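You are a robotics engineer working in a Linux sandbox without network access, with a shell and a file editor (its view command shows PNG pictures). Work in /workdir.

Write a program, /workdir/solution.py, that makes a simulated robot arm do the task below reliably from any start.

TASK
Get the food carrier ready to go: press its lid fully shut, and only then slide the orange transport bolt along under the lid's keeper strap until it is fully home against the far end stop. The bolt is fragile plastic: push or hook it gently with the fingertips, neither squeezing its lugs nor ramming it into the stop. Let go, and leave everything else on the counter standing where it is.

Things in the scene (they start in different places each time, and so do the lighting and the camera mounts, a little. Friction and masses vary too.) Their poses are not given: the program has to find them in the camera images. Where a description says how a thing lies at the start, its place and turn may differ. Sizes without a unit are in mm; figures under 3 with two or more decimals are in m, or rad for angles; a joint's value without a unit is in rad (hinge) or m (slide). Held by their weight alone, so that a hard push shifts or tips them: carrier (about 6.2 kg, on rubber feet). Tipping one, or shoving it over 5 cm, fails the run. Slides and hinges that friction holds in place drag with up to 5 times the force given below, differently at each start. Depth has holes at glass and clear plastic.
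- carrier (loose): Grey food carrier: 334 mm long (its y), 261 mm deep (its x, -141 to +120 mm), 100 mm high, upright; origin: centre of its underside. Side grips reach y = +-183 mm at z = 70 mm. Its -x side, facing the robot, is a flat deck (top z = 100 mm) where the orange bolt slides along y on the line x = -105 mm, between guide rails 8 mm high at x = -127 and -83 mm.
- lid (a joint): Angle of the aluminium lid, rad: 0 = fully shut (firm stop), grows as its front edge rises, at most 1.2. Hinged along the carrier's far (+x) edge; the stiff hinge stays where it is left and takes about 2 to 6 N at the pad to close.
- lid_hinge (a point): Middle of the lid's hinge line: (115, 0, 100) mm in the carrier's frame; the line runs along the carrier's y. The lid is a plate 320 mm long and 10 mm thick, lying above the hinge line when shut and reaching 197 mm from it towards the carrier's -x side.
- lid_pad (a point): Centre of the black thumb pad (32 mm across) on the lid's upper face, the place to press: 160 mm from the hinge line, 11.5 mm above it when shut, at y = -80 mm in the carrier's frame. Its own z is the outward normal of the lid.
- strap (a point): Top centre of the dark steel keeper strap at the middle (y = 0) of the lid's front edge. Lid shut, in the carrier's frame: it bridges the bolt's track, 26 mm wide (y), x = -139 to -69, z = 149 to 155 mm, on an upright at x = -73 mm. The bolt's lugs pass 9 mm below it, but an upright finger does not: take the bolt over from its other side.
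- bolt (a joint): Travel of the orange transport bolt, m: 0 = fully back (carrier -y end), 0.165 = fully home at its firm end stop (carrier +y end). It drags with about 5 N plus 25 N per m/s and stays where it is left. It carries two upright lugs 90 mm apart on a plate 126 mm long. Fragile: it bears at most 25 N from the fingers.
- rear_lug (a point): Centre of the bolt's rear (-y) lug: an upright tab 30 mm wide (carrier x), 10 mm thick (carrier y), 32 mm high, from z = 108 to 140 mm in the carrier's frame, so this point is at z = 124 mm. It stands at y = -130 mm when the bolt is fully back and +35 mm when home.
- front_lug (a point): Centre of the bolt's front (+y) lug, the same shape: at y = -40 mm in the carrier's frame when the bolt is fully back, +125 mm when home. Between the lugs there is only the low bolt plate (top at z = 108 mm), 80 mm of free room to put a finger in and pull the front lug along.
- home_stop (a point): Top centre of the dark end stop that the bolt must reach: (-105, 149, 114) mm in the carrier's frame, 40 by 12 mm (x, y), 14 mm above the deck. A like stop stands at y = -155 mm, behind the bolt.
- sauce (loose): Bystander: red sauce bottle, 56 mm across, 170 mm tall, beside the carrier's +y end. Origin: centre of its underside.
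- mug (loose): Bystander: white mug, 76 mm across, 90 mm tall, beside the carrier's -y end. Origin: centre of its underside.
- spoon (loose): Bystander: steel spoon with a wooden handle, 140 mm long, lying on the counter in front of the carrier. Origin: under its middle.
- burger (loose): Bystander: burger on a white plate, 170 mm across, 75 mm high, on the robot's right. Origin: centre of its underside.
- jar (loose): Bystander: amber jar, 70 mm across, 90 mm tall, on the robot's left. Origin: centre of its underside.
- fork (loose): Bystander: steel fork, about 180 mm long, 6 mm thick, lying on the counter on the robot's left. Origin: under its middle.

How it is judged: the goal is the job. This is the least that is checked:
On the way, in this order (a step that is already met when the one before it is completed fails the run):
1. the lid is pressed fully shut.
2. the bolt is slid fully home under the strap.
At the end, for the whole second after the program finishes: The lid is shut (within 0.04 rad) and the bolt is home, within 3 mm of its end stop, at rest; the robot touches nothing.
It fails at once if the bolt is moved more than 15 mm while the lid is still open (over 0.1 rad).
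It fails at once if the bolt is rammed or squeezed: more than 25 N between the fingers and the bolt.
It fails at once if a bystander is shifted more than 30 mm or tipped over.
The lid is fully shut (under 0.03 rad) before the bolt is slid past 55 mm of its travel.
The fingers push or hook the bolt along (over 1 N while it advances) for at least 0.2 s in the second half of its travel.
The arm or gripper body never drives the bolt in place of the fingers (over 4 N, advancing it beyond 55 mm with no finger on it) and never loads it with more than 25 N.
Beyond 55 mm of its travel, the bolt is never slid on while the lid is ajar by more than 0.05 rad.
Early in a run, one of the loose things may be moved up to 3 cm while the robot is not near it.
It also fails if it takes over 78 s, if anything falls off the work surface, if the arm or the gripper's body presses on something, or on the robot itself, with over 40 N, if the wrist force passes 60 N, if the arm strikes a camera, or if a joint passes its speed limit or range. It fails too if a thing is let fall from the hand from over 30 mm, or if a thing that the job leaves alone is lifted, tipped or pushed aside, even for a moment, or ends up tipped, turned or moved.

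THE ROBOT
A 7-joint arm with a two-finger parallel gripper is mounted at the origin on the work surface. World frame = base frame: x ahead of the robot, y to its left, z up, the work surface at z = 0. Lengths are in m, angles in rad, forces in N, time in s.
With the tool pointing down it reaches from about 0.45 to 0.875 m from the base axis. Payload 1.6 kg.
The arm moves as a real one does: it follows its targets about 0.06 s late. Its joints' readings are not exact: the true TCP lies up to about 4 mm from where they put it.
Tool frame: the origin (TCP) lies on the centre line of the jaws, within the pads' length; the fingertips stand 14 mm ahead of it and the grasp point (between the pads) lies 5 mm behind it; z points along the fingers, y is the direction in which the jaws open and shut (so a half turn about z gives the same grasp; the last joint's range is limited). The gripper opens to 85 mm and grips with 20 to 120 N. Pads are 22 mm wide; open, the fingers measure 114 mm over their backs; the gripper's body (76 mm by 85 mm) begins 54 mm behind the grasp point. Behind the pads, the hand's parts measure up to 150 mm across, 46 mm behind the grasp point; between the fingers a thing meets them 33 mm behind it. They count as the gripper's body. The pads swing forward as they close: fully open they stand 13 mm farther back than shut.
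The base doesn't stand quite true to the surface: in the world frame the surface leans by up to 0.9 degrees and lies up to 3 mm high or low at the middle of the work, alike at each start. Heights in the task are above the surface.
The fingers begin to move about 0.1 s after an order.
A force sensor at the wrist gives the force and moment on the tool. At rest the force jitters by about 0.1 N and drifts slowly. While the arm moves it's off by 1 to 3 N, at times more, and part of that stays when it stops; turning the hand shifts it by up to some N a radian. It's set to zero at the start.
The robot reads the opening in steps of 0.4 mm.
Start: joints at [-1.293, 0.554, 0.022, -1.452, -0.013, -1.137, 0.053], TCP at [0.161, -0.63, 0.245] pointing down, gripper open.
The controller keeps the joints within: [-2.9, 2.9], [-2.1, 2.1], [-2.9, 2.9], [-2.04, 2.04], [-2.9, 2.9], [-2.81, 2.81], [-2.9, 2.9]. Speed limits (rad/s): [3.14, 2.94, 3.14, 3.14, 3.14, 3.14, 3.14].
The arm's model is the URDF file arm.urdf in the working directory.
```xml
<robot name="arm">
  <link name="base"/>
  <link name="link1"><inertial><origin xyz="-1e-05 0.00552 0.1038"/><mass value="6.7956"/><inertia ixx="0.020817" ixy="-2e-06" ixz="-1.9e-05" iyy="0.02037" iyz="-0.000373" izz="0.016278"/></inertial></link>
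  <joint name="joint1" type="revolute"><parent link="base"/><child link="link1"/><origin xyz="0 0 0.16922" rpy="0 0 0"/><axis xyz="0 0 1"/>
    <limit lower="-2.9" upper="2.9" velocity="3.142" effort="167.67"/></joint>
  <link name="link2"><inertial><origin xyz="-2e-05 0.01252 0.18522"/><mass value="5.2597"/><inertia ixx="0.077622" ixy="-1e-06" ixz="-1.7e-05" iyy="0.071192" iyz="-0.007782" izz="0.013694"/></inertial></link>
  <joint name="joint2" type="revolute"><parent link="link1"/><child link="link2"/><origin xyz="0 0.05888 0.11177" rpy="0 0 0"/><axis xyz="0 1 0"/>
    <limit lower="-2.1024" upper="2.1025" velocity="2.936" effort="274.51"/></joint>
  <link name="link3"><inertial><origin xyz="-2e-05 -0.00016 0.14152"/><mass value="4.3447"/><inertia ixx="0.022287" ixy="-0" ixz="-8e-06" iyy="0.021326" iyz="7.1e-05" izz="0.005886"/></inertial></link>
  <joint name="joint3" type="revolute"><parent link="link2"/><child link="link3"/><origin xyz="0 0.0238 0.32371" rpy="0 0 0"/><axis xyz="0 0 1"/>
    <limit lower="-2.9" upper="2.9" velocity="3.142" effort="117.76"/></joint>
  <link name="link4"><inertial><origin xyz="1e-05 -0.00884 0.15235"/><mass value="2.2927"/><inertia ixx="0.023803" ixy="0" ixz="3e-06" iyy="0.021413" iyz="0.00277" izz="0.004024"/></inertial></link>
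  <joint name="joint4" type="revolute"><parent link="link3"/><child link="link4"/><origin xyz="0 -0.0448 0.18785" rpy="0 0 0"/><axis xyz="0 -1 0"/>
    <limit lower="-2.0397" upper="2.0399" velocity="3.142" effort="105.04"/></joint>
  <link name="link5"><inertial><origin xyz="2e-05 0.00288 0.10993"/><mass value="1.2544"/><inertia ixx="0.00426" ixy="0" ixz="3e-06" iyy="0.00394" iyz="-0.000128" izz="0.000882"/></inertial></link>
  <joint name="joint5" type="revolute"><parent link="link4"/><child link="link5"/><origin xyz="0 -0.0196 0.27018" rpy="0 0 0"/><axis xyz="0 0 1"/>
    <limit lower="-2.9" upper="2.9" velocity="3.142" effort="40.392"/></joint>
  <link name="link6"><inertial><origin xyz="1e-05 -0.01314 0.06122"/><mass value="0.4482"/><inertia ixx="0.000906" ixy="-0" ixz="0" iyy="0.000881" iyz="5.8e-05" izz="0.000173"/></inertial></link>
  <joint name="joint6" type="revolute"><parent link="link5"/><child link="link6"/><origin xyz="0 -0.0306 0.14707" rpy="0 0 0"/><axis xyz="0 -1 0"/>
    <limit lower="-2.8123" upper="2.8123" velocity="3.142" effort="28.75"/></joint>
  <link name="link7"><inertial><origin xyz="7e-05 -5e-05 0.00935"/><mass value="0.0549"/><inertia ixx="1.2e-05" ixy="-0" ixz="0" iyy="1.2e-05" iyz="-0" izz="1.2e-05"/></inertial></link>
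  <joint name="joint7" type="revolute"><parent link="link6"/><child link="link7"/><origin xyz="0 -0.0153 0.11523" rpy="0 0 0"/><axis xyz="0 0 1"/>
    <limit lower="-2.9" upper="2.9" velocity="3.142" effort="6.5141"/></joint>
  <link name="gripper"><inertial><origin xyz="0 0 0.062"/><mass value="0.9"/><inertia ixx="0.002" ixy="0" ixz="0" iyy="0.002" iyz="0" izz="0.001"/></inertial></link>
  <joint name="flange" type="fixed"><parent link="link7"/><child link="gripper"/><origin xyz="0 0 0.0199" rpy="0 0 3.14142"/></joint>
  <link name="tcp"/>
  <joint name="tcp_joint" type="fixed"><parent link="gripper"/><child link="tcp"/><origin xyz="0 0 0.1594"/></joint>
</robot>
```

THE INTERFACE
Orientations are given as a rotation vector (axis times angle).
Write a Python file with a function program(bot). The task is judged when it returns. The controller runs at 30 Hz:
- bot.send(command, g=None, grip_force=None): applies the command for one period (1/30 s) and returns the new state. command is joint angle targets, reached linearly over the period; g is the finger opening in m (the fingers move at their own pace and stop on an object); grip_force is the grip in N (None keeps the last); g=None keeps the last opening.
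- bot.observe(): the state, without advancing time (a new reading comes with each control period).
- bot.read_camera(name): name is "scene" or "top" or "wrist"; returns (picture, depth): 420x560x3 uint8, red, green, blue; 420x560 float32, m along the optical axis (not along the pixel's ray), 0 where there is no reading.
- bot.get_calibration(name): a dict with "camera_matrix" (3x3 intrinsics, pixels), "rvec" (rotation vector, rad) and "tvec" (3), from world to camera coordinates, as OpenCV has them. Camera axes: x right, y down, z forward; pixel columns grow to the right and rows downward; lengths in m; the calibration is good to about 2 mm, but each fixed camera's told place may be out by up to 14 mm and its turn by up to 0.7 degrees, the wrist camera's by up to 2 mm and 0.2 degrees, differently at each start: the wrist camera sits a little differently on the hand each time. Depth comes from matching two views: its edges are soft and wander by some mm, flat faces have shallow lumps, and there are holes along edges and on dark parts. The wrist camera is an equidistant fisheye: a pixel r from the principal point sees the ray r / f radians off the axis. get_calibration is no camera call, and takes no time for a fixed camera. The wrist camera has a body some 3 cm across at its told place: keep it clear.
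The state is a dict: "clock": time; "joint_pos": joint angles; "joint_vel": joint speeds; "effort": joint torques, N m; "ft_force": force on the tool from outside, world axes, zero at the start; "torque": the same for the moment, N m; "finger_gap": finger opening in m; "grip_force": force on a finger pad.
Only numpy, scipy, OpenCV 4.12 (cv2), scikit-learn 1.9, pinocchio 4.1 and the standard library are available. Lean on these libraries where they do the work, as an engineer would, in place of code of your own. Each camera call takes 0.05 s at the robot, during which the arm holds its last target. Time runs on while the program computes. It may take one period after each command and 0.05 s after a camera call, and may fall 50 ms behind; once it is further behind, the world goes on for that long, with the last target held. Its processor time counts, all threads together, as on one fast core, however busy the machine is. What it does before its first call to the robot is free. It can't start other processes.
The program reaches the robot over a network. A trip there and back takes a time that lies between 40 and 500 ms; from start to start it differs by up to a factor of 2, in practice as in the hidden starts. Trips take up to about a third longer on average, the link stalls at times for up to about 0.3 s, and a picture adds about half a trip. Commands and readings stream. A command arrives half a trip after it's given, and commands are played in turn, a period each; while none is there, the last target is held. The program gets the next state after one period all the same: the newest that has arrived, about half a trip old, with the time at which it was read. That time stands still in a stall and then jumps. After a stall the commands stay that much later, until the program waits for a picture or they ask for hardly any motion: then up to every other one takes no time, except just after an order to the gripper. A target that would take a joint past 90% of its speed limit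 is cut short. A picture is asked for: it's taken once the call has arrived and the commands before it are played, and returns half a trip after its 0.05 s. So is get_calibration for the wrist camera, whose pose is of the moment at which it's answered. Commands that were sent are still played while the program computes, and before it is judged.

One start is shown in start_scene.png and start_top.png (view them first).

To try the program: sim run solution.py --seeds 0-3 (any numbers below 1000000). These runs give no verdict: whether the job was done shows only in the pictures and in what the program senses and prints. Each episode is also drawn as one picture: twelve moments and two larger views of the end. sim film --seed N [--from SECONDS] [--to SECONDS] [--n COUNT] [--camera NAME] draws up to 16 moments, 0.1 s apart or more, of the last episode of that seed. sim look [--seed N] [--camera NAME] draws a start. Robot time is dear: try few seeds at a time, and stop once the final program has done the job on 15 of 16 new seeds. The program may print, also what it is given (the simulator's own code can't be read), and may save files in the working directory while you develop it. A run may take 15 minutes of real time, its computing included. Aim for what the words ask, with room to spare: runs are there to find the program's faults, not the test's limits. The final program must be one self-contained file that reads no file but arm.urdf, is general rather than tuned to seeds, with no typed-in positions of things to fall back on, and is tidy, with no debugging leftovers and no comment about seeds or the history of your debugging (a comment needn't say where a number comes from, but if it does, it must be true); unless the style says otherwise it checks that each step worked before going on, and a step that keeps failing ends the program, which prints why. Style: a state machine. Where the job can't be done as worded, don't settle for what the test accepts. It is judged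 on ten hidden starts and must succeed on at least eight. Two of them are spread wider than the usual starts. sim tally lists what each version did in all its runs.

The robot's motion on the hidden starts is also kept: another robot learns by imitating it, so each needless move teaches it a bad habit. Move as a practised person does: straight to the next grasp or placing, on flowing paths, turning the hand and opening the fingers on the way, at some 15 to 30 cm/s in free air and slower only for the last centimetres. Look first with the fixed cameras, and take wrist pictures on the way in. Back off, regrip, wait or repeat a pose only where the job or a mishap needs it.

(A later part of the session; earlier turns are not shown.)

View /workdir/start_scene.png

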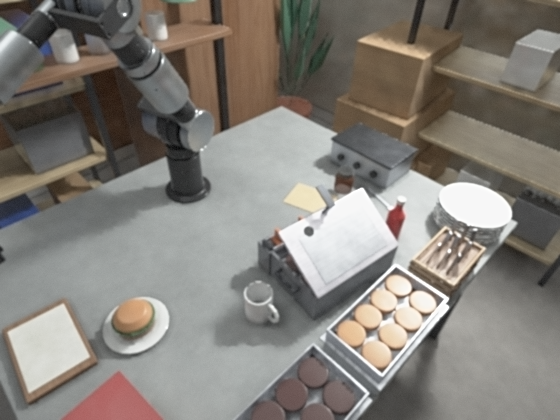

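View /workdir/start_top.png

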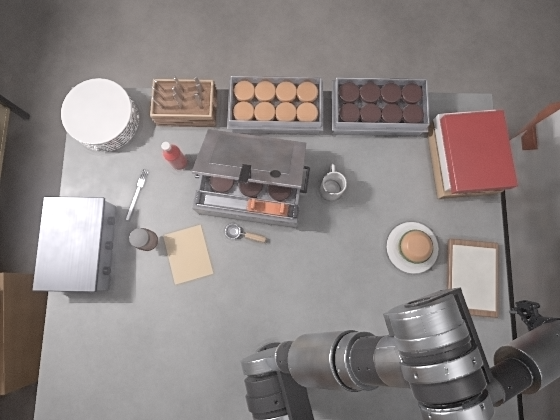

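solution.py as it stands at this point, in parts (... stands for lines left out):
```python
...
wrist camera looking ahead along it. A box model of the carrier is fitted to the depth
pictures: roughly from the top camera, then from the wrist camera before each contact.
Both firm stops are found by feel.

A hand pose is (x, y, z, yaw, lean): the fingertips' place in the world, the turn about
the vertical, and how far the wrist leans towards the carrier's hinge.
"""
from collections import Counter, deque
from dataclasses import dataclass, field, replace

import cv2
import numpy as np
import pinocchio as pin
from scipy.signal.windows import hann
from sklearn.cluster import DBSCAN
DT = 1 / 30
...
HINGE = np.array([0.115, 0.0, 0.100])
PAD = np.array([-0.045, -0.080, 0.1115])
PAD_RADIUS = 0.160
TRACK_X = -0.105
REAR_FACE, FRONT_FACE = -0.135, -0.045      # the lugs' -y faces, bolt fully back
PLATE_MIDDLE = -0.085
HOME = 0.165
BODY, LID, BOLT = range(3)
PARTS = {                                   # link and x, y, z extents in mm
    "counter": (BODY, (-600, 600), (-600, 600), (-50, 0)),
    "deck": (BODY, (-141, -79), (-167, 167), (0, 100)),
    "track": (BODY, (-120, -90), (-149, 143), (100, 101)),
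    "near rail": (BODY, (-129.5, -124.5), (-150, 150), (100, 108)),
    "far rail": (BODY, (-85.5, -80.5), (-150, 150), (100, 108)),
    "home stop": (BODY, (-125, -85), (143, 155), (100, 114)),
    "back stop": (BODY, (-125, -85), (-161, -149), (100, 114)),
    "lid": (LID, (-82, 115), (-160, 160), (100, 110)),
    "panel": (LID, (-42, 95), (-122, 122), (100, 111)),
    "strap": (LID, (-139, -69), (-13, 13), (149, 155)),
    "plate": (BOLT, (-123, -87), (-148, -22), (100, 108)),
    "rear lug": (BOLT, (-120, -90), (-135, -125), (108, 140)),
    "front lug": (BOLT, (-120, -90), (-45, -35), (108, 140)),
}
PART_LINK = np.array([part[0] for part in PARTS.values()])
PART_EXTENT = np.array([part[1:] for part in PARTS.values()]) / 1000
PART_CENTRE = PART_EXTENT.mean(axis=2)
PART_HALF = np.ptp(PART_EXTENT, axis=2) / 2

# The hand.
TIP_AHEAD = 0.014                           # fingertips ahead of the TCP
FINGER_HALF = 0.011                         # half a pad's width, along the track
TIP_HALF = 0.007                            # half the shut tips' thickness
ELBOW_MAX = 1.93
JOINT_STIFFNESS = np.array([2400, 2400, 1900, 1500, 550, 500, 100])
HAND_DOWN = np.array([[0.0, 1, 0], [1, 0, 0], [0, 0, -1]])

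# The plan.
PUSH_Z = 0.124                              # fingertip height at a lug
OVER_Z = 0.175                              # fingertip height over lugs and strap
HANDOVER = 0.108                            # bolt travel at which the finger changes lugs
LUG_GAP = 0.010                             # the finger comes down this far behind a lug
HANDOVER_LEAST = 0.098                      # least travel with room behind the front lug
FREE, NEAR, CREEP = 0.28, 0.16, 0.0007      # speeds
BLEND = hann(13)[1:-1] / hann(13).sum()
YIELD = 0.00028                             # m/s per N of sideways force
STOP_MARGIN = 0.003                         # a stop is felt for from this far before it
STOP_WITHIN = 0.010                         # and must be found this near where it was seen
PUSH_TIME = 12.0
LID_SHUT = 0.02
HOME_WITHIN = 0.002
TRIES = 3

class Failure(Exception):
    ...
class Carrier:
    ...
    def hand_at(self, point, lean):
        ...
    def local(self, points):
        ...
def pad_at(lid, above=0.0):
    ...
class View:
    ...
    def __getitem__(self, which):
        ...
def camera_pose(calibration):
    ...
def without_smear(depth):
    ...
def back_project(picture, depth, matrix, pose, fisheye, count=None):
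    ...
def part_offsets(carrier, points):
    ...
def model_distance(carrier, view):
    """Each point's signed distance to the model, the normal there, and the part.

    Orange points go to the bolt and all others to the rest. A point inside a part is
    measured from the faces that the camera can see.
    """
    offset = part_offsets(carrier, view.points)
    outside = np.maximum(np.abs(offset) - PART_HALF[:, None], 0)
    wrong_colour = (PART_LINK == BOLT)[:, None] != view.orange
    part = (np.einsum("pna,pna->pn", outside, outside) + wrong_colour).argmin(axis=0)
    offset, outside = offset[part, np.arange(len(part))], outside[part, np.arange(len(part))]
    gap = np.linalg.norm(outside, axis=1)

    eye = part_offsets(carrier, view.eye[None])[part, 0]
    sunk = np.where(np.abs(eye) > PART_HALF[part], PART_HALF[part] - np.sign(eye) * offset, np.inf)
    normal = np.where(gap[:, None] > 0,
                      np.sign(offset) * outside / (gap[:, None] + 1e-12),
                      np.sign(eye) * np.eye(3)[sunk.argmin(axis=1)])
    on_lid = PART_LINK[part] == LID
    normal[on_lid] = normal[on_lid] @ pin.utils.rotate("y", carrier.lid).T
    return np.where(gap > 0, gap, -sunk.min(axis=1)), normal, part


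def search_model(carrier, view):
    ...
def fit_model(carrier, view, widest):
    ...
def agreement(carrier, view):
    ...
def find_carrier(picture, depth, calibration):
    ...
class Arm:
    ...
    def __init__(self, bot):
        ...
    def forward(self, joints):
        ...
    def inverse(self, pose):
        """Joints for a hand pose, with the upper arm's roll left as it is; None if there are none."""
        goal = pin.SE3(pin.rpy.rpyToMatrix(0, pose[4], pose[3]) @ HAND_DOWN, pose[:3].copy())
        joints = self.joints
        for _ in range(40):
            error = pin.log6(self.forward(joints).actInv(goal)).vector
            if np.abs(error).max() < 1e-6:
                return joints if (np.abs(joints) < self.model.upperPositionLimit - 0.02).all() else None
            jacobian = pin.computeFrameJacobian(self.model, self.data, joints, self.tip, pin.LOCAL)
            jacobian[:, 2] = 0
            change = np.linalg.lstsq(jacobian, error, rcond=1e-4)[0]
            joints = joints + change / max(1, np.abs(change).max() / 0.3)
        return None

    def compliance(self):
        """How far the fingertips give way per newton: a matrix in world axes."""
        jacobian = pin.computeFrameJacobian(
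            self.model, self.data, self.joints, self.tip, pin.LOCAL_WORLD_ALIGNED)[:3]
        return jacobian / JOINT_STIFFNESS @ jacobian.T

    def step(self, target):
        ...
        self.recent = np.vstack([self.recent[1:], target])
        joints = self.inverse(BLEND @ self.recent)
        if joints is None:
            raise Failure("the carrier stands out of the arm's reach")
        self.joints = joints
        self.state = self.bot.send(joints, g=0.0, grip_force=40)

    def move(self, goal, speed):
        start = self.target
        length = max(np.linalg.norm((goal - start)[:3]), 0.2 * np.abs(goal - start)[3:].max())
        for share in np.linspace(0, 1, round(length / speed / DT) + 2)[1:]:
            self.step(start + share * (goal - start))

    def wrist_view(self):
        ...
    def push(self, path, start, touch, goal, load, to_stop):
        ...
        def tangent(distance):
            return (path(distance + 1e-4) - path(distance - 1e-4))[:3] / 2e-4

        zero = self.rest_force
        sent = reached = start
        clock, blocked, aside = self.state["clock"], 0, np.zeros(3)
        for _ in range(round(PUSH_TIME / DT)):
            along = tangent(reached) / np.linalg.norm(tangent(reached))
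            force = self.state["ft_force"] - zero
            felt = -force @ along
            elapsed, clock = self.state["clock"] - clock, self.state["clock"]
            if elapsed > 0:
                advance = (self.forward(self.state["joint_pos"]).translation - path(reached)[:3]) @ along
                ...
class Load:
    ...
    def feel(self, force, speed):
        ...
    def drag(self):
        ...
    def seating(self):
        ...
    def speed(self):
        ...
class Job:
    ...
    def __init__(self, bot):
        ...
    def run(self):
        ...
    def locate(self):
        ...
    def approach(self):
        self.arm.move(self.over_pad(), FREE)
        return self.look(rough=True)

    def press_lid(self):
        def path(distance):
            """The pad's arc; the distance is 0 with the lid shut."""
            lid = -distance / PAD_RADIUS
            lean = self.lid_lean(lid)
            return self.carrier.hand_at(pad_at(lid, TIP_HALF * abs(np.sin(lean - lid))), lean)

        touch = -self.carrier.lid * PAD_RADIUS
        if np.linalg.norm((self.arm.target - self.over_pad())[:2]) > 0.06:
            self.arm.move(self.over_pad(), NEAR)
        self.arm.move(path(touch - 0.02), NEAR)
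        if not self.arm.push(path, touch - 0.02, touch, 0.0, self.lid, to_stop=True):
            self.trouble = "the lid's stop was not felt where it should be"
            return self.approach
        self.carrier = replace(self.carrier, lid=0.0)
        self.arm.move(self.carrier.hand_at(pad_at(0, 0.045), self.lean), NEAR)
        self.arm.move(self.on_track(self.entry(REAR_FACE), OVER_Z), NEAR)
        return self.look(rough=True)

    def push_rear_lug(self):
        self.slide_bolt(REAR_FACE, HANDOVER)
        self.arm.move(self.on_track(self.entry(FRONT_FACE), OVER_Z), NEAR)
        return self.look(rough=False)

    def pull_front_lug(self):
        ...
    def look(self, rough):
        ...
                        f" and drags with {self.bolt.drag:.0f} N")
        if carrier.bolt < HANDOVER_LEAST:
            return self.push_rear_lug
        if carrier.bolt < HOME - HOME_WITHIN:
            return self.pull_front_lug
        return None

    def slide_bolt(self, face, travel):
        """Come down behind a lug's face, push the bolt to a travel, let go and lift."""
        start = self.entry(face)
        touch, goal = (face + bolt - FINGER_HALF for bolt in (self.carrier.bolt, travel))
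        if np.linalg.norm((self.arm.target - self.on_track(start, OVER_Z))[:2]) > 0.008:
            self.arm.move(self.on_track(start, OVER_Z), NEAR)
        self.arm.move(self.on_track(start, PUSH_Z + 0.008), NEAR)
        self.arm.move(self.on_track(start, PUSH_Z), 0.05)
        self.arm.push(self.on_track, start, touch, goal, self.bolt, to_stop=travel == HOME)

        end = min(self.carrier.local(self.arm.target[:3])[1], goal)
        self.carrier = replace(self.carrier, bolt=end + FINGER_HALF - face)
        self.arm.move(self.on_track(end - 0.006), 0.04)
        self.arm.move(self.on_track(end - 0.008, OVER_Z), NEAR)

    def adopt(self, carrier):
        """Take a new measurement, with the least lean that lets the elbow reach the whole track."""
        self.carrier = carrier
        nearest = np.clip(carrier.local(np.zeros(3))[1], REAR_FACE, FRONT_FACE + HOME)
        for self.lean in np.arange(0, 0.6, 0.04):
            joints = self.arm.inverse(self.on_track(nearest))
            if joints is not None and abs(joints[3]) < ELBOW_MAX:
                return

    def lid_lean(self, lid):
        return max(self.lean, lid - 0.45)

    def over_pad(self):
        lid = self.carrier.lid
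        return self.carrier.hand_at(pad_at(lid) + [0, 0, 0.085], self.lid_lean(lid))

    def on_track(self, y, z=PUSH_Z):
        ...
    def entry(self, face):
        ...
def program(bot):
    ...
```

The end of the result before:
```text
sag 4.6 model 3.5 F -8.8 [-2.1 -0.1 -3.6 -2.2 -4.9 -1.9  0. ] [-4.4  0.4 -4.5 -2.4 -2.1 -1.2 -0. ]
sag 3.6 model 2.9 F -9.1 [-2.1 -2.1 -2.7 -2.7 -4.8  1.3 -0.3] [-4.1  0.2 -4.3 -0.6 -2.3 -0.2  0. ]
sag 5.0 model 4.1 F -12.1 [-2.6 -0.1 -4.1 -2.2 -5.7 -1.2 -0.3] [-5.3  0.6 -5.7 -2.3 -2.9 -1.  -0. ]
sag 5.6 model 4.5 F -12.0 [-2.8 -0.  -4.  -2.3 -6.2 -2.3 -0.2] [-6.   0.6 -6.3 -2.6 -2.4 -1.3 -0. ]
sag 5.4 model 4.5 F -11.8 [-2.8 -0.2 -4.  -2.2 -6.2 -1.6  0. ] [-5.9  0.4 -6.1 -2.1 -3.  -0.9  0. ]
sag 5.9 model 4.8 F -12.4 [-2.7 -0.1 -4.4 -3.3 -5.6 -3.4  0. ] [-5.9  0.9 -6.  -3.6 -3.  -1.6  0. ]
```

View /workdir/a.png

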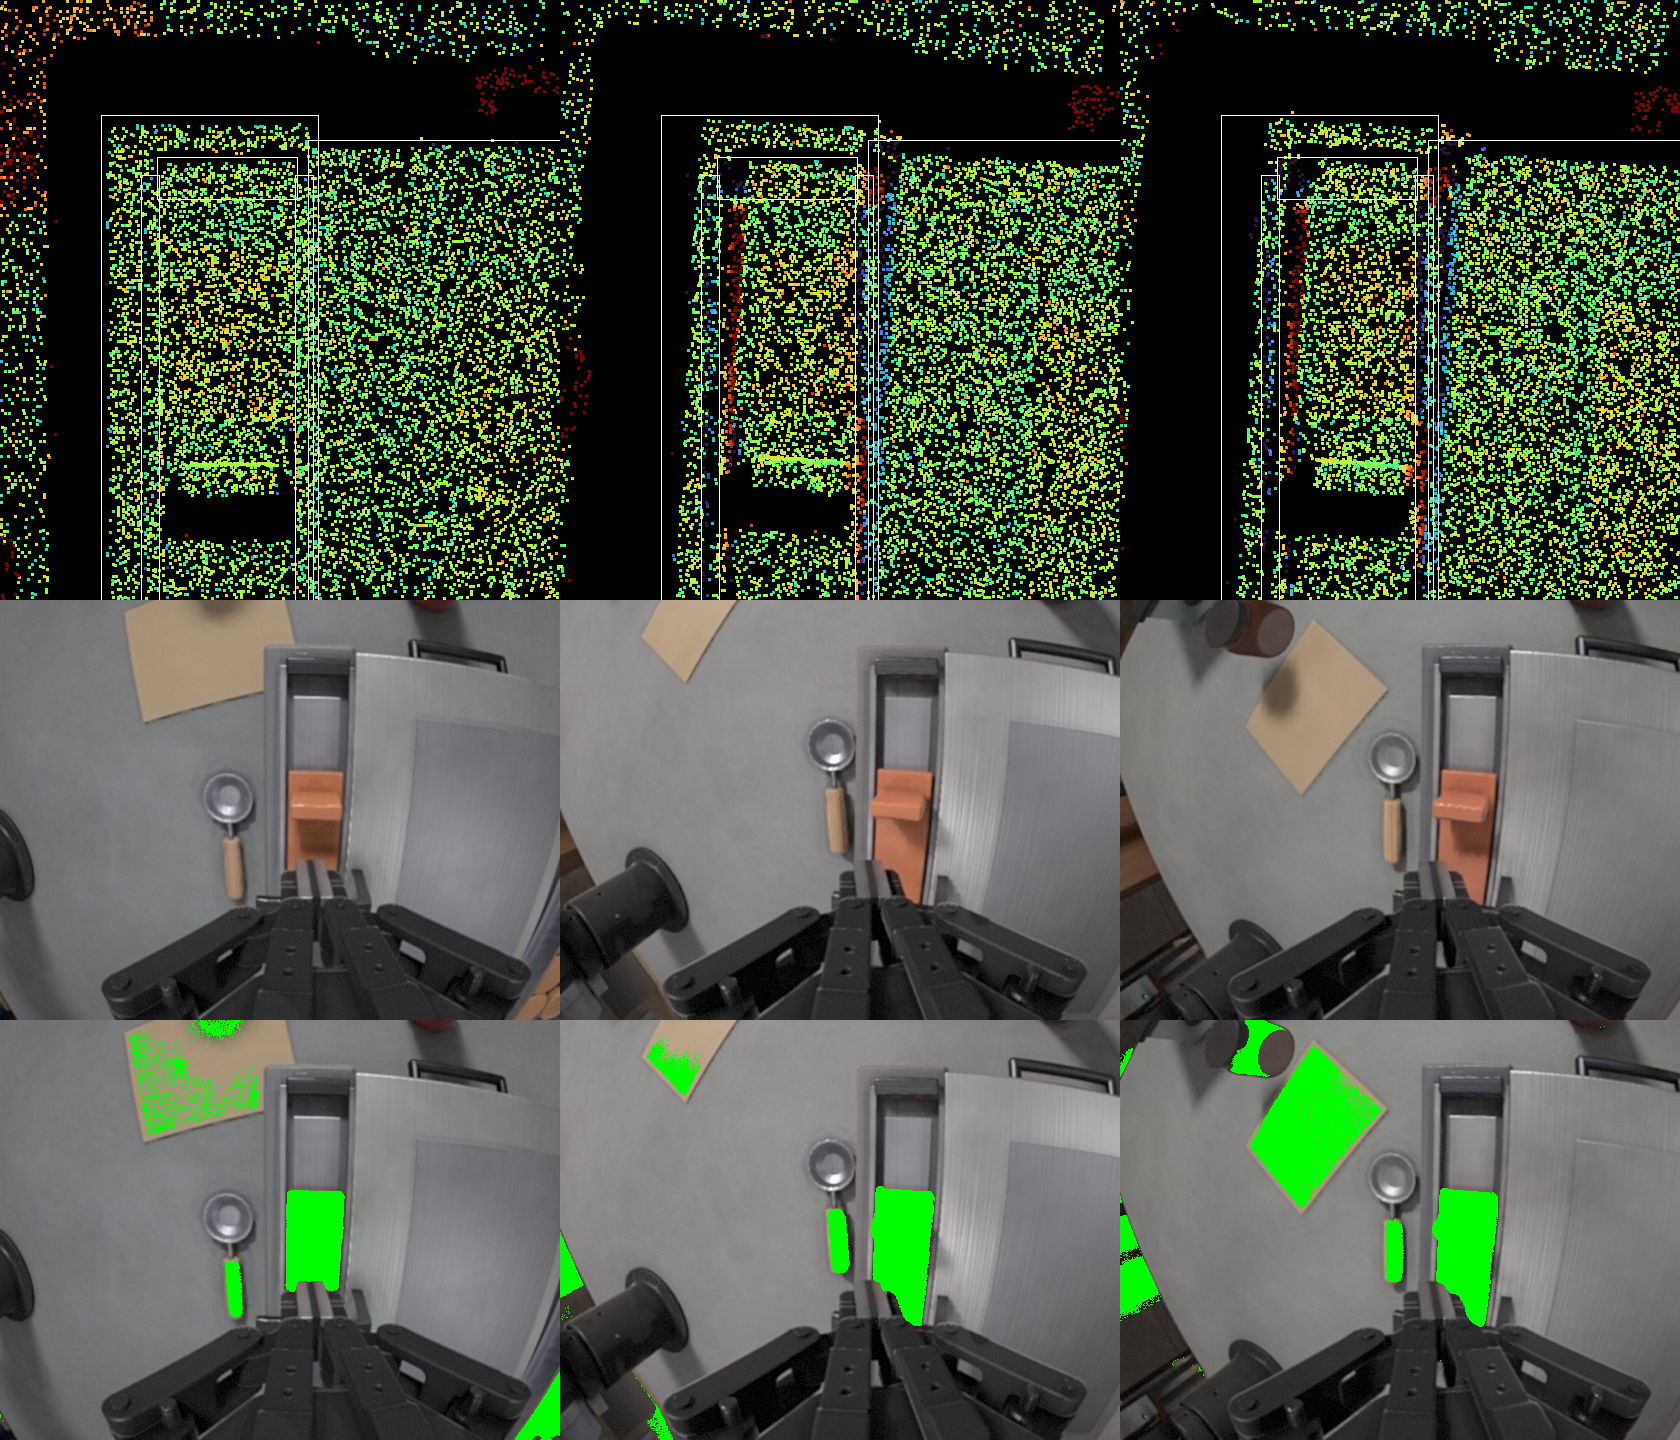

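```bash
cd /workdir; cat > v8.py <<'E'
from solution import *
import solution,pickle,glob,sys
def show(c): return 'xyz %.1f %.1f %.1f'%tuple(c.pose.translation*1e3)+' rpy %.2f %.2f %.2f'%tuple(np.degrees(pin.rpy.matrixToRpy(c.pose.rotation)))+' lid %.3f bolt %.1f'%(c.lid,c.bolt*1e3)
f=sorted(glob.glob('data/t_*'))[-1]
LOG,PICS,V=pickle.load(open(f,'rb'));P,O,eye,a,b,R=V[3]
md=solution.model_distance
def m2(c,v):
    r,n,k=md(c,v)
    if len(r)<4000:
        print(show(c),{list(PARTS)[i]:round(float((r*n[:,0]/(1+(r/.006)**2)**2)[k==i].sum()*1e3)) for i in range(len(PARTS)) if abs((r*n[:,0]/(1+(r/.006)**2)**2)[k==i].sum())>.004})
    return r,n,k
solution.model_distance=m2
fit_model(Carrier(pin.SE3(a[0]),a[1],a[2]),View(P,O,eye),.008)
E
python3 v8.py
```

```text
xyz 574.2 36.3 0.9 rpy 0.20 -0.38 -28.50 lid -0.000 bolt 108.0 {'track': 4, 'near rail': 5, 'far rail': -207, 'home stop': 12, 'plate': 60}
xyz 575.5 37.5 1.7 rpy 0.25 -0.44 -27.81 lid -0.001 bolt 105.1 {'track': 9, 'near rail': 52, 'far rail': -141, 'home stop': 14, 'plate': 59, 'front lug': 11}
xyz 576.6 38.1 1.8 rpy 0.24 -0.45 -27.37 lid -0.001 bolt 103.1 {'track': 7, 'near rail': 55, 'far rail': -144, 'home stop': 13, 'plate': 52, 'front lug': 18}
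xyz 577.3 38.6 1.8 rpy 0.23 -0.45 -27.03 lid -0.001 bolt 102.7 {'track': 5, 'near rail': 54, 'far rail': -140, 'home stop': 13, 'plate': 47, 'front lug': 19}
xyz 577.7 38.7 1.9 rpy 0.23 -0.45 -26.84 lid -0.001 bolt 102.7 {'track': 6, 'near rail': 55, 'far rail': -136, 'home stop': 14, 'plate': 43, 'front lug': 18}
xyz 578.0 38.9 1.9 rpy 0.22 -0.45 -26.70 lid -0.001 bolt 102.7 {'near rail': 50, 'far rail': -139, 'home stop': 15, 'plate': 39, 'front lug': 18}
xyz 578.2 39.0 1.9 rpy 0.22 -0.45 -26.59 lid -0.001 bolt 102.7 {'track': 5, 'near rail': 50, 'far rail': -144, 'home stop': 12, 'plate': 38, 'front lug': 18}
xyz 578.4 39.1 1.9 rpy 0.23 -0.45 -26.45 lid -0.001 bolt 102.8 {'near rail': 54, 'far rail': -140, 'home stop': 12, 'plate': 36, 'front lug': 18}
xyz 578.6 39.2 1.9 rpy 0.22 -0.45 -26.33 lid -0.001 bolt 102.8 {'track': 5, 'near rail': 48, 'far rail': -146, 'home stop': 11, 'plate': 34, 'front lug': 18}
xyz 578.7 39.3 1.9 rpy 0.23 -0.45 -26.24 lid -0.000 bolt 102.9 {'track': 6, 'near rail': 55, 'far rail': -140, 'home stop': 13, 'plate': 33, 'front lug': 19}
xyz 578.9 39.4 1.9 rpy 0.22 -0.46 -26.16 lid -0.001 bolt 102.8 {'track': 7, 'near rail': 50, 'far rail': -139, 'home stop': 14, 'plate': 32, 'front lug': 19}
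xyz 579.0 39.5 1.9 rpy 0.22 -0.46 -26.09 lid -0.001 bolt 102.8 {'track': 7, 'near rail': 52, 'far rail': -138, 'home stop': 11, 'plate': 31, 'front lug': 19}
xyz 579.2 39.6 1.9 rpy 0.22 -0.46 -26.00 lid -0.001 bolt 102.8 {'track': 7, 'near rail': 55, 'far rail': -141, 'home stop': 11, 'plate': 30, 'front lug': 19}
xyz 579.4 39.7 1.9 rpy 0.22 -0.46 -25.88 lid -0.001 bolt 102.8 {'track': 8, 'near rail': 51, 'far rail': -144, 'home stop': 13, 'plate': 29, 'front lug': 19}
xyz 579.6 39.8 1.9 rpy 0.22 -0.47 -25.77 lid -0.001 bolt 102.9 {'track': 9, 'near rail': 52, 'far rail': -150, 'home stop': 15, 'plate': 29, 'front lug': 19}
xyz 579.7 39.9 1.9 rpy 0.22 -0.47 -25.66 lid -0.000 bolt 102.8 {'track': 7, 'near rail': 54, 'far rail': -151, 'home stop': 15, 'plate': 28, 'front lug': 18}
xyz 579.8 40.1 1.9 rpy 0.22 -0.47 -25.58 lid -0.000 bolt 102.8 {'track': 7, 'near rail': 50, 'far rail': -156, 'home stop': 16, 'plate': 28, 'front lug': 18}
xyz 580.0 40.2 1.9 rpy 0.22 -0.47 -25.47 lid -0.000 bolt 102.9 {'track': 9, 'near rail': 50, 'far rail': -150, 'home stop': 15, 'plate': 29, 'front lug': 19}
xyz 580.0 40.3 1.9 rpy 0.22 -0.48 -25.39 lid -0.001 bolt 102.9 {'track': 7, 'near rail': 52, 'far rail': -148, 'home stop': 17, 'plate': 29, 'front lug': 19}
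xyz 580.1 40.4 1.9 rpy 0.22 -0.48 -25.32 lid -0.001 bolt 102.9 {'track': 7, 'near rail': 51, 'far rail': -149, 'home stop': 19, 'plate': 30, 'front lug': 20}
xyz 580.2 40.4 1.9 rpy 0.22 -0.48 -25.26 lid -0.001 bolt 102.9 {'track': 7, 'near rail': 51, 'far rail': -148, 'home stop': 20, 'plate': 30, 'front lug': 20}
xyz 580.2 40.5 1.9 rpy 0.22 -0.49 -25.21 lid -0.001 bolt 103.0 {'track': 8, 'near rail': 53, 'far rail': -148, 'home stop': 21, 'plate': 30, 'front lug': 21}
xyz 580.3 40.5 1.9 rpy 0.21 -0.49 -25.17 lid -0.001 bolt 103.0 {'track': 6, 'near rail': 54, 'far rail': -147, 'home stop': 21, 'plate': 31, 'front lug': 21}
xyz 580.4 40.6 1.9 rpy 0.21 -0.49 -25.12 lid -0.001 bolt 103.0 {'track': 6, 'near rail': 49, 'far rail': -146, 'home stop': 19, 'plate': 31, 'front lug': 21}
```

```bash
cd /workdir; python3 - <<'E'
s=open('solution.py').read()
a=s.index("    offset = part_offsets(carrier, view.points)");b=s.index("    on_lid = PART_LINK[part] == LID")
s=s[:a]+'''    offset, eye = part_offsets(carrier, view.points), part_offsets(carrier, view.eye[None])
    half = PART_HALF[:, None]
    outside = np.maximum(np.abs(offset) - half, 0)
    gap = np.sqrt(np.einsum("pna,pna->pn", outside, outside))
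    sunk = np.where(np.abs(eye) > half, half, np.inf) - np.sign(eye) * offset
    distance = np.where(gap > 0, gap, -np.minimum.reduce([sunk[..., 0], sunk[..., 1], sunk[..., 2]]))
    wrong_colour = (PART_LINK == BOLT)[:, None] != view.orange
    part = (np.abs(distance) + wrong_colour).argmin(axis=0)

    nearest = part, np.arange(len(part))
    distance = distance[nearest]
    normal = np.where(distance[:, None] > 0,
                      np.sign(offset[nearest]) * outside[nearest] / (gap[nearest][:, None] + 1e-12),
                      np.sign(eye[part, 0]) * np.eye(3)[sunk[nearest].argmin(axis=1)])
'''+s[b:]
s=s.replace("    return np.where(gap > 0, gap, -sunk.min(axis=1)), normal, part","    return distance, normal, part")
open('solution.py','w').write(s)
E
cat > v9.py <<'E'
from solution import *
import solution,pickle,glob,sys,time
def show(c): return 'track(-130) %.1f %.1f track(120) %.1f %.1f'%(*(c.pose*np.array([-.105,-.13,.12]))[:2]*1e3,*(c.pose*np.array([-.105,.12,.12]))[:2]*1e3)+' z %.1f'%(c.pose.translation[2]*1e3)+' rpy %.2f %.2f %.2f'%tuple(np.degrees(pin.rpy.matrixToRpy(c.pose.rotation)))+' lid %.3f bolt %.1f'%(c.lid,c.bolt*1e3)
rng=np.random.default_rng(0)
for f in sorted(glob.glob('data/t_*'))[-int(sys.argv[1]):]:
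    LOG,PICS,V=pickle.load(open(f,'rb'));c=None;print()
    for i,(P,O,eye,a,b,R) in enumerate(V):
        v=View(P,O,eye);g=Carrier(pin.SE3(a[0]) if c is None else c.pose,a[1],a[2]);t=time.process_time()
        if i in(1,2): g=search_model(g,v)
        c,sh=fit_model(g,v,.012 if i in(1,2) else .008);t=time.process_time()-t
        E=[]
        for k in range(6 if i else 0):
            r=.045 if i==1 else .03 if i==2 else .004;an=k*1.047+rng.random()
            g=Carrier(pin.SE3(c.pose.rotation@pin.utils.rotate('z',rng.choice([-1,1])*(.04 if i<3 else .01)),c.pose.translation+[r*np.cos(an),r*np.sin(an),rng.uniform(-.004,.004)]),c.lid+rng.uniform(-.02,.02),c.bolt+rng.uniform(-.007,.007))
            if i<3: g=search_model(g,v)
            m,s2=fit_model(g,v,.012 if i<3 else .008);p=np.array([-.105,-.1 if i<3 else .1,.12])
            E.append('%.1f/%.1f'%(np.linalg.norm(m.pose*p-c.pose*p)*1e3,(m.bolt-c.bolt)*1e3)+('' if s2>.9 else '(%.2f)'%s2))
        print(i,show(c),'%.2f %.2fs'%(sh,t),*E)
E
export OMP_NUM_THREADS=1 OPENBLAS_NUM_THREADS=1; python3 v9.py 6
```

```text

0 track(-130) 428.1 -4.9 track(120) 533.4 221.8 z 1.5 rpy 0.20 -0.29 -24.91 lid 0.465 bolt 24.5 0.79 0.10s
1 track(-130) 428.6 -7.3 track(120) 532.7 220.0 z 3.7 rpy 0.43 -0.56 -24.60 lid 0.472 bolt 26.7 0.98 0.21s 0.0/0.0 0.1/-0.0 0.0/-0.0 0.1/0.0 0.0/0.0 0.1/-0.0
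2 track(-130) 427.2 -6.3 track(120) 531.5 220.9 z 2.0 rpy 0.23 -0.37 -24.66 lid -0.001 bolt 26.7 0.99 0.15s 0.0/-0.0 0.0/-0.0 0.0/-0.0 0.0/-0.0 0.0/-0.0 0.0/-0.0
3 track(-130) 429.2 -5.9 track(120) 534.8 220.7 z 2.9 rpy 0.20 -0.48 -24.98 lid -0.000 bolt 103.7 0.99 0.09s 0.0/-0.0 0.0/-0.0 0.0/-0.0 0.0/-0.0 0.0/-0.0 0.0/-0.0
4 track(-130) 432.0 -7.2 track(120) 535.2 220.5 z 0.3 rpy -0.05 -0.18 -24.38 lid 0.001 bolt 164.9 0.96 0.08s 0.1/-0.1 0.2/-0.2 0.2/-0.2 0.1/-0.1 0.0/-0.0 0.0/-0.0

0 track(-130) 433.6 -218.2 track(120) 459.9 30.4 z 1.4 rpy 0.31 -0.14 -6.05 lid 0.634 bolt 27.2 0.73 0.09s
1 track(-130) 422.9 -228.0 track(120) 445.9 20.9 z 3.5 rpy 0.30 -0.39 -5.29 lid 0.637 bolt 28.4 0.98 0.17s 0.0/-0.0 0.0/0.0 0.0/-0.0 0.0/-0.0 0.0/-0.0 0.0/-0.0
2 track(-130) 422.1 -225.2 track(120) 444.9 23.8 z 3.4 rpy 0.20 -0.32 -5.24 lid -0.001 bolt 27.5 0.98 0.16s 0.0/0.0 0.0/0.0 0.0/-0.0 0.0/-0.0 0.0/-0.0 0.0/0.0
3 track(-130) 424.8 -226.0 track(120) 447.4 22.9 z 3.2 rpy 0.17 -0.40 -5.18 lid -0.000 bolt 105.7 0.99 0.10s 0.1/0.1 0.1/0.0 0.1/0.1 0.0/0.0 0.1/0.1 0.1/0.1
4 track(-130) 427.6 -226.1 track(120) 447.9 23.1 z 1.8 rpy 0.09 -0.29 -4.66 lid -0.000 bolt 165.8 0.97 0.08s 0.0/0.0 0.0/-0.0 0.0/0.0 0.3/0.1 0.0/-0.0 0.0/-0.0

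0 track(-130) 434.1 -85.4 track(120) 430.3 164.5 z 0.7 rpy 0.03 -0.06 0.88 lid 0.739 bolt 15.8 0.74 0.08s
1 track(-130) 440.7 -87.0 track(120) 435.3 162.9 z 4.7 rpy 0.34 -0.52 1.25 lid 0.748 bolt 19.6 0.97 0.21s 0.2/-0.0 0.1/-0.0 0.2/-0.0 0.2/-0.0 0.1/-0.0 0.1/-0.0
2 track(-130) 438.5 -85.4 track(120) 434.1 164.5 z 3.0 rpy 0.16 -0.26 1.03 lid 0.000 bolt 19.2 0.99 0.16s 0.0/-0.0 0.0/0.0 0.0/-0.0 0.0/-0.0 0.0/-0.0 0.0/0.0
3 track(-130) 440.3 -85.2 track(120) 436.5 164.7 z 3.2 rpy 0.14 -0.35 0.86 lid -0.001 bolt 103.3 0.99 0.08s 0.0/-0.0 0.0/-0.0 0.0/0.0 0.0/-0.0 0.0/-0.0 0.0/-0.0
4 track(-130) 440.4 -85.3 track(120) 435.6 164.6 z 1.0 rpy -0.04 -0.08 1.10 lid 0.000 bolt 165.5 0.97 0.08s 0.0/0.0 0.1/-0.1 0.0/0.0 0.0/-0.0 0.0/-0.0 0.0/0.0

0 track(-130) 501.2 -21.1 track(120) 478.8 227.9 z 1.2 rpy 0.30 -0.29 5.14 lid 0.690 bolt 10.9 0.76 0.08s
1 track(-130) 504.0 -15.5 track(120) 477.2 233.0 z 3.9 rpy 0.32 -0.69 6.16 lid 0.701 bolt 11.9 0.90 0.15s 0.0/0.0 0.1/-0.0 0.1/-0.0 0.0/0.0 0.0/0.0 0.0/0.0
2 track(-130) 502.5 -15.2 track(120) 474.5 233.2 z 2.4 rpy 0.08 -0.39 6.45 lid -0.000 bolt 11.9 0.99 0.15s 0.1/-0.0 0.0/-0.0 0.0/-0.0 0.0/0.0 0.1/-0.0 0.0/-0.0
3 track(-130) 503.8 -15.0 track(120) 478.3 233.7 z 2.8 rpy 0.10 -0.41 5.86 lid 0.001 bolt 102.4 0.99 0.08s 0.0/-0.0 0.0/0.0 0.0/0.0 0.1/0.1 0.1/0.1 0.0/-0.0
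4 track(-130) 502.0 -15.4 track(120) 477.6 233.4 z 1.1 rpy -0.06 -0.20 5.60 lid 0.001 bolt 165.7 0.96 0.07s 0.0/0.0 0.0/0.0 0.0/-0.0 0.0/0.0 0.0/-0.0 0.0/-0.0

0 track(-130) 387.5 -191.2 track(120) 519.5 21.1 z 2.0 rpy 0.32 -0.35 -31.88 lid 0.553 bolt 1.1 0.76 0.08s
1 track(-130) 388.7 -197.2 track(120) 517.9 16.8 z 3.6 rpy 0.29 -0.44 -31.14 lid 0.556 bolt 4.4 0.97 0.15s 0.0/-0.0 0.0/-0.0 0.1/-0.0 0.0/-0.0 0.0/-0.0 0.0/-0.0
2 track(-130) 388.0 -195.1 track(120) 517.2 19.0 z 2.5 rpy 0.21 -0.31 -31.11 lid 0.001 bolt 4.1 0.99 0.15s 0.0/-0.0 0.0/-0.0 0.0/0.0 0.0/0.0 0.0/0.0 0.0/-0.0
3 track(-130) 390.0 -196.7 track(120) 519.4 17.2 z 2.4 rpy 0.13 -0.36 -31.19 lid -0.000 bolt 104.2 0.99 0.08s 0.0/-0.0 0.1/0.1 0.0/0.0 0.0/0.0 0.0/0.0 0.1/0.1
4 track(-130) 391.3 -197.8 track(120) 519.7 16.7 z 0.3 rpy -0.04 -0.14 -30.89 lid 0.000 bolt 165.8 0.98 0.07s 0.1/-0.1 0.2/-0.2 0.0/0.0 0.0/0.0 0.0/0.0 0.0/0.0

0 track(-130) 404.0 -24.6 track(120) 524.2 194.6 z 0.4 rpy 0.05 -0.04 -28.73 lid 0.405 bolt 30.8 0.73 0.08s
1 track(-130) 420.3 -29.3 track(120) 540.2 190.1 z 2.1 rpy 0.44 -0.51 -28.66 lid 0.409 bolt 28.2 0.98 0.15s 0.0/0.0 0.0/-0.0 0.1/0.0 0.0/-0.0 0.0/0.0 0.0/0.0
2 track(-130) 419.1 -27.9 track(120) 538.3 191.8 z 1.2 rpy 0.21 -0.46 -28.49 lid -0.001 bolt 27.9 0.99 0.16s 0.0/0.0 0.0/-0.0 0.0/-0.0 0.0/0.0 0.0/-0.0 0.0/-0.0
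3 track(-130) 421.0 -28.5 track(120) 540.7 191.0 z 2.1 rpy 0.25 -0.54 -28.61 lid -0.000 bolt 103.0 0.99 0.09s 0.1/-0.0 0.0/-0.0 0.1/-0.0 0.0/-0.0 0.1/-0.0 0.1/-0.0
4 track(-130) 419.8 -28.2 track(120) 540.1 190.9 z -0.7 rpy -0.04 -0.28 -28.78 lid -0.000 bolt 165.3 0.97 0.08s 0.0/0.0 0.0/0.0 0.0/0.0 0.0/0.0 0.0/0.0 0.0/-0.0
```

```bash
cd /workdir; python3 - <<'E'
s=open('solution.py').read()
s=s.replace("np.array([2400, 2400, 1900, 1500, 550, 500, 100])","np.array([2100, 2400, 1450, 1200, 480, 500, 100])    # N m/rad")
s=s.replace("STOP_MARGIN = 0.003 ","STOP_MARGIN = 0.0015")
s=s.replace("from collections import","from bisect import bisect_left\nfrom collections import")
a=s.index("    def adopt(");b=s.index("    def lid_lean")
s=s[:a]+'''    def adopt(self, carrier):
        """Take a new measurement, and the least lean that lets the arm reach the whole track."""
        nearest = np.clip(carrier.local(np.zeros(3))[1], REAR_FACE - 0.02, FRONT_FACE + HOME)

        def reaches(lean):
            joints = self.arm.inverse(carrier.hand_at([TRACK_X, nearest, PUSH_Z], lean))
            return joints is not None and abs(joints[3]) < ELBOW_MAX

        self.carrier = carrier
        self.lean = LEANS[bisect_left(LEANS[:-1], True, key=reaches)]

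'''+s[b:]
s=s.replace("ELBOW_MAX = 1.93\n","ELBOW_MAX = 1.97\nLEANS = np.linspace(0, 0.55, 56)\n")
a=s.index("    def slide_bolt(");b=s.index("    def adopt(")
s=s[:a]+'''    def slide_bolt(self, face, travel):
        """Come down behind a lug's face, push the bolt to a travel, let go and lift."""
        start = self.entry(face)
        touch, goal = (face + bolt - FINGER_HALF for bolt in (self.carrier.bolt, travel))
        self.come_over(self.on_track(start, OVER_Z), within=0.008)
        self.arm.move(self.on_track(start, PUSH_Z + 0.008), NEAR)
        self.arm.move(self.on_track(start), SLOW)
        pushed = self.arm.push(self.on_track, start, touch, goal, self.bolt, to_stop=travel == HOME)
        end = goal if pushed else min(self.carrier.local(self.arm.place())[1], goal)
        self.carrier = replace(self.carrier, bolt=end + FINGER_HALF - face)
        self.arm.move(self.on_track(end - 0.006), SLOW)
        self.arm.move(self.on_track(end - 0.008, OVER_Z), NEAR)
        return pushed

    def come_over(self, pose, within):
        """Go to a pose above the work, unless the hand is that near over it already."""
        if np.linalg.norm((self.arm.target - pose)[:2]) > within:
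            self.arm.move(pose, NEAR)

'''+s[b:]
s=s.replace("""        if np.linalg.norm((self.arm.target - self.over_pad())[:2]) > 0.06:
            self.arm.move(self.over_pad(), NEAR)
""","""        self.come_over(self.over_pad(), within=0.06)
""")
s=s.replace("""        self.slide_bolt(REAR_FACE, HANDOVER)
        self.arm.move(""","""        if self.slide_bolt(REAR_FACE, HANDOVER):
            self.arm.move(""")
s=s.replace('''self.forward(self.state["joint_pos"]).translation - path''','''self.place() - path''')
s=s.replace("    def compliance(self):",'''    def place(self):
        """Where the fingertips were at the last reading."""
        return self.forward(self.state["joint_pos"]).translation

    def compliance(self):''')
s=s.replace("FREE, NEAR, CREEP = 0.28, 0.16, 0.0007      # speeds","FREE, NEAR, SLOW = 0.28, 0.16, 0.045        # speeds\nCREEP = 0.0007")
s=s.replace("[0, 0, 0.085]","[0, 0, 0.09]").replace("HANDOVER = 0.108 ","HANDOVER = 0.110 ")
open('solution.py','w').write(s)
E
cat > chk.py <<'E'
from solution import *
import solution,pickle,glob,base,itertools,time
# hand cloud in the tip frame, mirrored
o=pickle.load(open(sorted(glob.glob('data/h_*'))[0],'rb'));rgb,d,cal,q=o['w'][1];H=base.fk(q)
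v=back_project(rgb,without_smear(d),cal['camera_matrix'],H.inverse()*camera_pose(cal),True);G=v.points[(v.points[:,2]<.004)&(abs(v.points[:,0])<.06)&(abs(v.points[:,1])<.09)]
for z in np.arange(0,.11,.01):
    m=(-G[:,2]>z)&(-G[:,2]<z+.01)
    if m.sum()>20: print('%.0f up: half x %.1f  y %.1f..%.1f'%(z*1e3,np.percentile(G[m,0],98)*1e3,*np.percentile(G[m,1],[1,99])*1e3))
G=np.vstack([G,G*[-1,1,1]])[::5]
def boxd(P,lo,hi): return np.percentile(np.linalg.norm(np.maximum(np.maximum(np.array(lo)/1e3-P,P-np.array(hi)/1e3),0),axis=1),.1)*1e3
for lean in(0,.3,.45,.55):
    for y in(-.036,.036):
        P=G@(pin.rpy.rpyToMatrix(0,lean,0)@HAND_DOWN).T+[TRACK_X-.008*np.tan(lean),y,PUSH_Z]
        print(lean,y,'strap %.0f lid %.0f'%(boxd(P,(-139,-13,149),(-69,13,155)),boxd(P,(-82,-160,100),(115,160,111))))
class Bot:
    def __init__(s): s.q=np.array([-1.293,.554,.022,-1.452,-.013,-1.137,.053]);s.Q=[s.q]
    def observe(s): return dict(joint_pos=s.q,ft_force=np.zeros(3),clock=0)
    def get_calibration(s,n): return cal
    def send(s,q,**k): s.q=q;s.Q.append(q);return s.observe()
bad=0;n=0;mx=np.zeros(7);vm=0
for x,y,yaw,lid in itertools.product((.5,.54,.68),(-.22,0,.22),(-.8,-.2,.45),(.25,1.0)):
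    b=Bot();j=Job(b);c=Carrier(pin.SE3(pin.utils.rotate('z',yaw),np.array([x,y,0])),lid,.01);n+=1
    try:
        t=time.process_time();j.adopt(c);t=time.process_time()-t;l0=j.lean;A=j.arm;A.move(j.over_pad(),FREE);j.adopt(c)
        for a in np.linspace(lid,0,5): A.move(c.hand_at(pad_at(a),j.lid_lean(a)),.15)
        for yy,z in((-.16,OVER_Z),(-.16,PUSH_Z),(.115,PUSH_Z),(.1,OVER_Z)): A.move(j.on_track(yy,z),.16)
        Q=np.array(b.Q);mx=np.maximum(mx,abs(Q).max(0));vm=max(vm,abs(np.diff(Q,axis=0)).max()*30)
        if abs(l0-j.lean)>.02 or t>.06: print('lean',x,y,yaw,l0,j.lean,t)
    except Failure as e: bad+=1;print(x,y,yaw,lid,'lean',j.lean,e,b.q.round(2))
print(bad,n,mx.round(2),vm)
E
OMP_NUM_THREADS=1 python3 chk.py
```

```text
0 up: half x 10.5  y -11.0..12.7
10 up: half x 10.7  y -12.0..12.8
20 up: half x 10.7  y -12.1..12.2
30 up: half x 11.0  y -5.7..6.5
40 up: half x 13.0  y -29.0..29.4
50 up: half x 12.2  y -36.1..37.2
60 up: half x 16.6  y -44.8..45.2
70 up: half x 16.8  y -51.7..51.6
80 up: half x 16.9  y -57.2..56.8
90 up: half x 19.5  y -56.3..55.6
100 up: half x 19.7  y -17.9..37.6
0 -0.036 strap 13 lid 27
0 0.036 strap 13 lid 27
0.3 -0.036 strap 13 lid 24
0.3 0.036 strap 13 lid 24
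0.45 -0.036 strap 12 lid 22
0.45 0.036 strap 12 lid 22
0.55 -0.036 strap 12 lid 21
0.55 0.036 strap 11 lid 21
0.5 0 -0.8 0.25 lean 0.55 the carrier stands out of the arm's reach [-0.28  0.43  0.02 -2.01  0.29 -1.2  -1.2 ]
0.5 0 -0.8 1.0 lean 0.55 the carrier stands out of the arm's reach [-0.28  0.43  0.02 -2.01  0.29 -1.2  -1.2 ]
0.5 0.22 -0.8 0.25 lean 0.55 the carrier stands out of the arm's reach [-0.93  0.17  0.02 -2.02  0.23 -1.07 -0.59]
0.5 0.22 -0.8 1.0 lean 0.55 the carrier stands out of the arm's reach [ 0.19  0.42  0.02 -2.01  0.52 -1.08 -0.89]
lean 0.5 0.22 0.45 0.55 0.2 0.0030586320000000056
lean 0.5 0.22 0.45 0.55 0.2 0.00299770399999999
lean 0.54 -0.22 0.45 0.55 0.43 0.002110296999999983
lean 0.54 -0.22 0.45 0.55 0.43 0.0022298010000001423
lean 0.54 0 0.45 0.55 0.38 0.00392367299999985
lean 0.54 0 0.45 0.55 0.38 0.0038782009999998035
0.54 0.22 -0.8 0.25 lean 0.55 the carrier stands out of the arm's reach [-0.84  0.17  0.02 -2.02  0.25 -1.08 -0.59]
lean 0.54 0.22 0.45 0.55 0.08 0.004304577000000087
lean 0.54 0.22 0.45 0.55 0.08 0.0043030079999999415
0.68 -0.22 -0.2 1.0 lean 0.0 the carrier stands out of the arm's reach [-0.47  1.12  0.02 -0.23  0.01 -2.28 -1.51]
lean 0.68 -0.22 0.45 0.55 0.0 0.0021019740000001175
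0.68 -0.22 0.45 1.0 lean 0.55 the carrier stands out of the arm's reach [-0.35  1.17  0.02 -0.16 -0.23 -2.26 -2.01]
lean 0.68 0 0.45 0.55 0.0 0.003682544000000121
0.68 0 0.45 1.0 lean 0.0 the carrier stands out of the arm's reach [-0.01  1.14  0.02 -0.2  -0.22 -2.29 -1.97]
lean 0.68 0.22 0.45 0.55 0.0 0.002596035000000052
0.68 0.22 0.45 1.0 lean 0.55 the carrier stands out of the arm's reach [ 0.2   1.14  0.02 -0.2  -0.04 -2.32 -1.61]
9 54 [1.29 1.1  0.02 2.02 0.54 2.28 2.53] 1.7528061113532656
```

```bash
cd /workdir; python3 - <<'E'
s=open('solution.py').read()
s=s.replace("""            if np.abs(error).max() < 1e-6:
                return joints if""","""            if np.abs(error).max() < 1e-6:
                joints = (joints + np.pi) % (2 * np.pi) - np.pi
                return joints if""")
s=s.replace("""    def move(self, goal, speed):
        start""",'''    def move(self, goal, speed, bow=0.0):
        """Go straight to a hand pose, or bowed out by a vector at half way."""
        start''')
s=s.replace("self.step(start + share * (goal - start))","self.step(start + share * (goal - start) + bow * np.sin(np.pi * share))")
s=s.replace("""        self.arm.move(self.over_pad(), FREE)
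""","""        goal = self.over_pad()
        middle = (self.arm.target + goal)[:2] / 2
        clear = min(BASE_CLEAR, np.linalg.norm(goal[:2]))
        bow = middle * max(0.0, clear / np.linalg.norm(middle) - 1)
        self.arm.move(goal, FREE, np.r_[bow, 0, 0, 0])
""")
s=s.replace("HANDOVER = ","BASE_CLEAR = 0.50                           # the way in keeps about this far from the base\nHANDOVER = ",1)
open('solution.py','w').write(s)
s=open('chk.py').read()
s=s.replace("A.move(j.over_pad(),FREE)","j.look=lambda rough:0;j.approach()").replace("(.5,.54,.68),(-.22,0,.22),(-.8,-.2,.45),(.25,1.0)","(.51,.53,.65),(-.2,0,.1,.2),(-.75,-.6,-.2,.4),(.25,.95)")
open('chk.py','w').write(s)
E
OMP_NUM_THREADS=1 python3 chk.py | tail -n +20
```

```text
0.51 0 -0.75 0.25 lean 0.55 the carrier stands out of the arm's reach [-0.29  0.4   0.02 -2.02  0.25 -1.23 -1.23]
0.51 0 -0.75 0.95 lean 0.55 the carrier stands out of the arm's reach [-0.29  0.4   0.02 -2.02  0.25 -1.23 -1.23]
lean 0.51 0 0.4 0.55 0.48 0.004452727999999961
lean 0.51 0 0.4 0.55 0.48 0.004601755000000152
0.51 0.1 -0.75 0.25 lean 0.55 the carrier stands out of the arm's reach [-0.07  0.41  0.02 -2.02  0.37 -1.17 -1.09]
0.51 0.1 -0.75 0.95 lean 0.55 the carrier stands out of the arm's reach [-0.07  0.41  0.02 -2.02  0.37 -1.17 -1.09]
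0.51 0.1 -0.6 0.25 lean 0.55 the carrier stands out of the arm's reach [-0.09  0.4   0.02 -2.02  0.28 -1.22 -1.2 ]
0.51 0.1 -0.6 0.95 lean 0.55 the carrier stands out of the arm's reach [-0.09  0.4   0.02 -2.02  0.28 -1.22 -1.2 ]
lean 0.51 0.1 0.4 0.55 0.33 0.002117772999999934
lean 0.51 0.1 0.4 0.55 0.33 0.0019934779999999375
0.51 0.2 -0.75 0.25 lean 0.55 the carrier stands out of the arm's reach [ 0.14  0.4   0.02 -2.02  0.47 -1.13 -0.95]
0.51 0.2 -0.75 0.95 lean 0.55 the carrier stands out of the arm's reach [ 0.14  0.4   0.02 -2.02  0.47 -1.13 -0.95]
0.51 0.2 -0.6 0.25 lean 0.55 the carrier stands out of the arm's reach [ 0.12  0.4   0.02 -2.02  0.38 -1.17 -1.06]
0.51 0.2 -0.6 0.95 lean 0.55 the carrier stands out of the arm's reach [ 0.12  0.4   0.02 -2.02  0.38 -1.17 -1.06]
lean 0.51 0.2 0.4 0.55 0.19 0.003987254000000107
lean 0.51 0.2 0.4 0.55 0.19 0.00426396200000001
lean 0.53 0 0.4 0.55 0.4 0.0045528360000000045
lean 0.53 0 0.4 0.55 0.4 0.004542481000000098
0.53 0.1 -0.75 0.25 lean 0.55 the carrier stands out of the arm's reach [-0.08  0.39  0.02 -2.02  0.36 -1.19 -1.09]
0.53 0.1 -0.75 0.95 lean 0.55 the carrier stands out of the arm's reach [-0.08  0.39  0.02 -2.02  0.36 -1.19 -1.09]
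lean 0.53 0.1 0.4 0.55 0.27 0.0025455290000000463
lean 0.53 0.1 0.4 0.55 0.27 0.0026973409999999642
0.53 0.2 -0.75 0.25 lean 0.55 the carrier stands out of the arm's reach [ 0.14  0.4   0.02 -2.02  0.46 -1.13 -0.95]
0.53 0.2 -0.75 0.95 lean 0.55 the carrier stands out of the arm's reach [ 0.14  0.4   0.02 -2.02  0.46 -1.13 -0.95]
lean 0.53 0.2 0.4 0.55 0.13 0.007314786999999878
lean 0.53 0.2 0.4 0.55 0.13 0.007648002999999903
lean 0.65 0.1 0.4 0.55 0.0 0.00431678900000021
lean 0.65 0.1 0.4 0.55 0.0 0.004392803000000001
lean 0.65 0.2 0.4 0.55 0.0 0.0025773540000000317
lean 0.65 0.2 0.4 0.55 0.0 0.0025803200000003024
14 96 [1.29 1.2  0.02 2.01 0.47 2.38 2.48] 2.224665254438438
```

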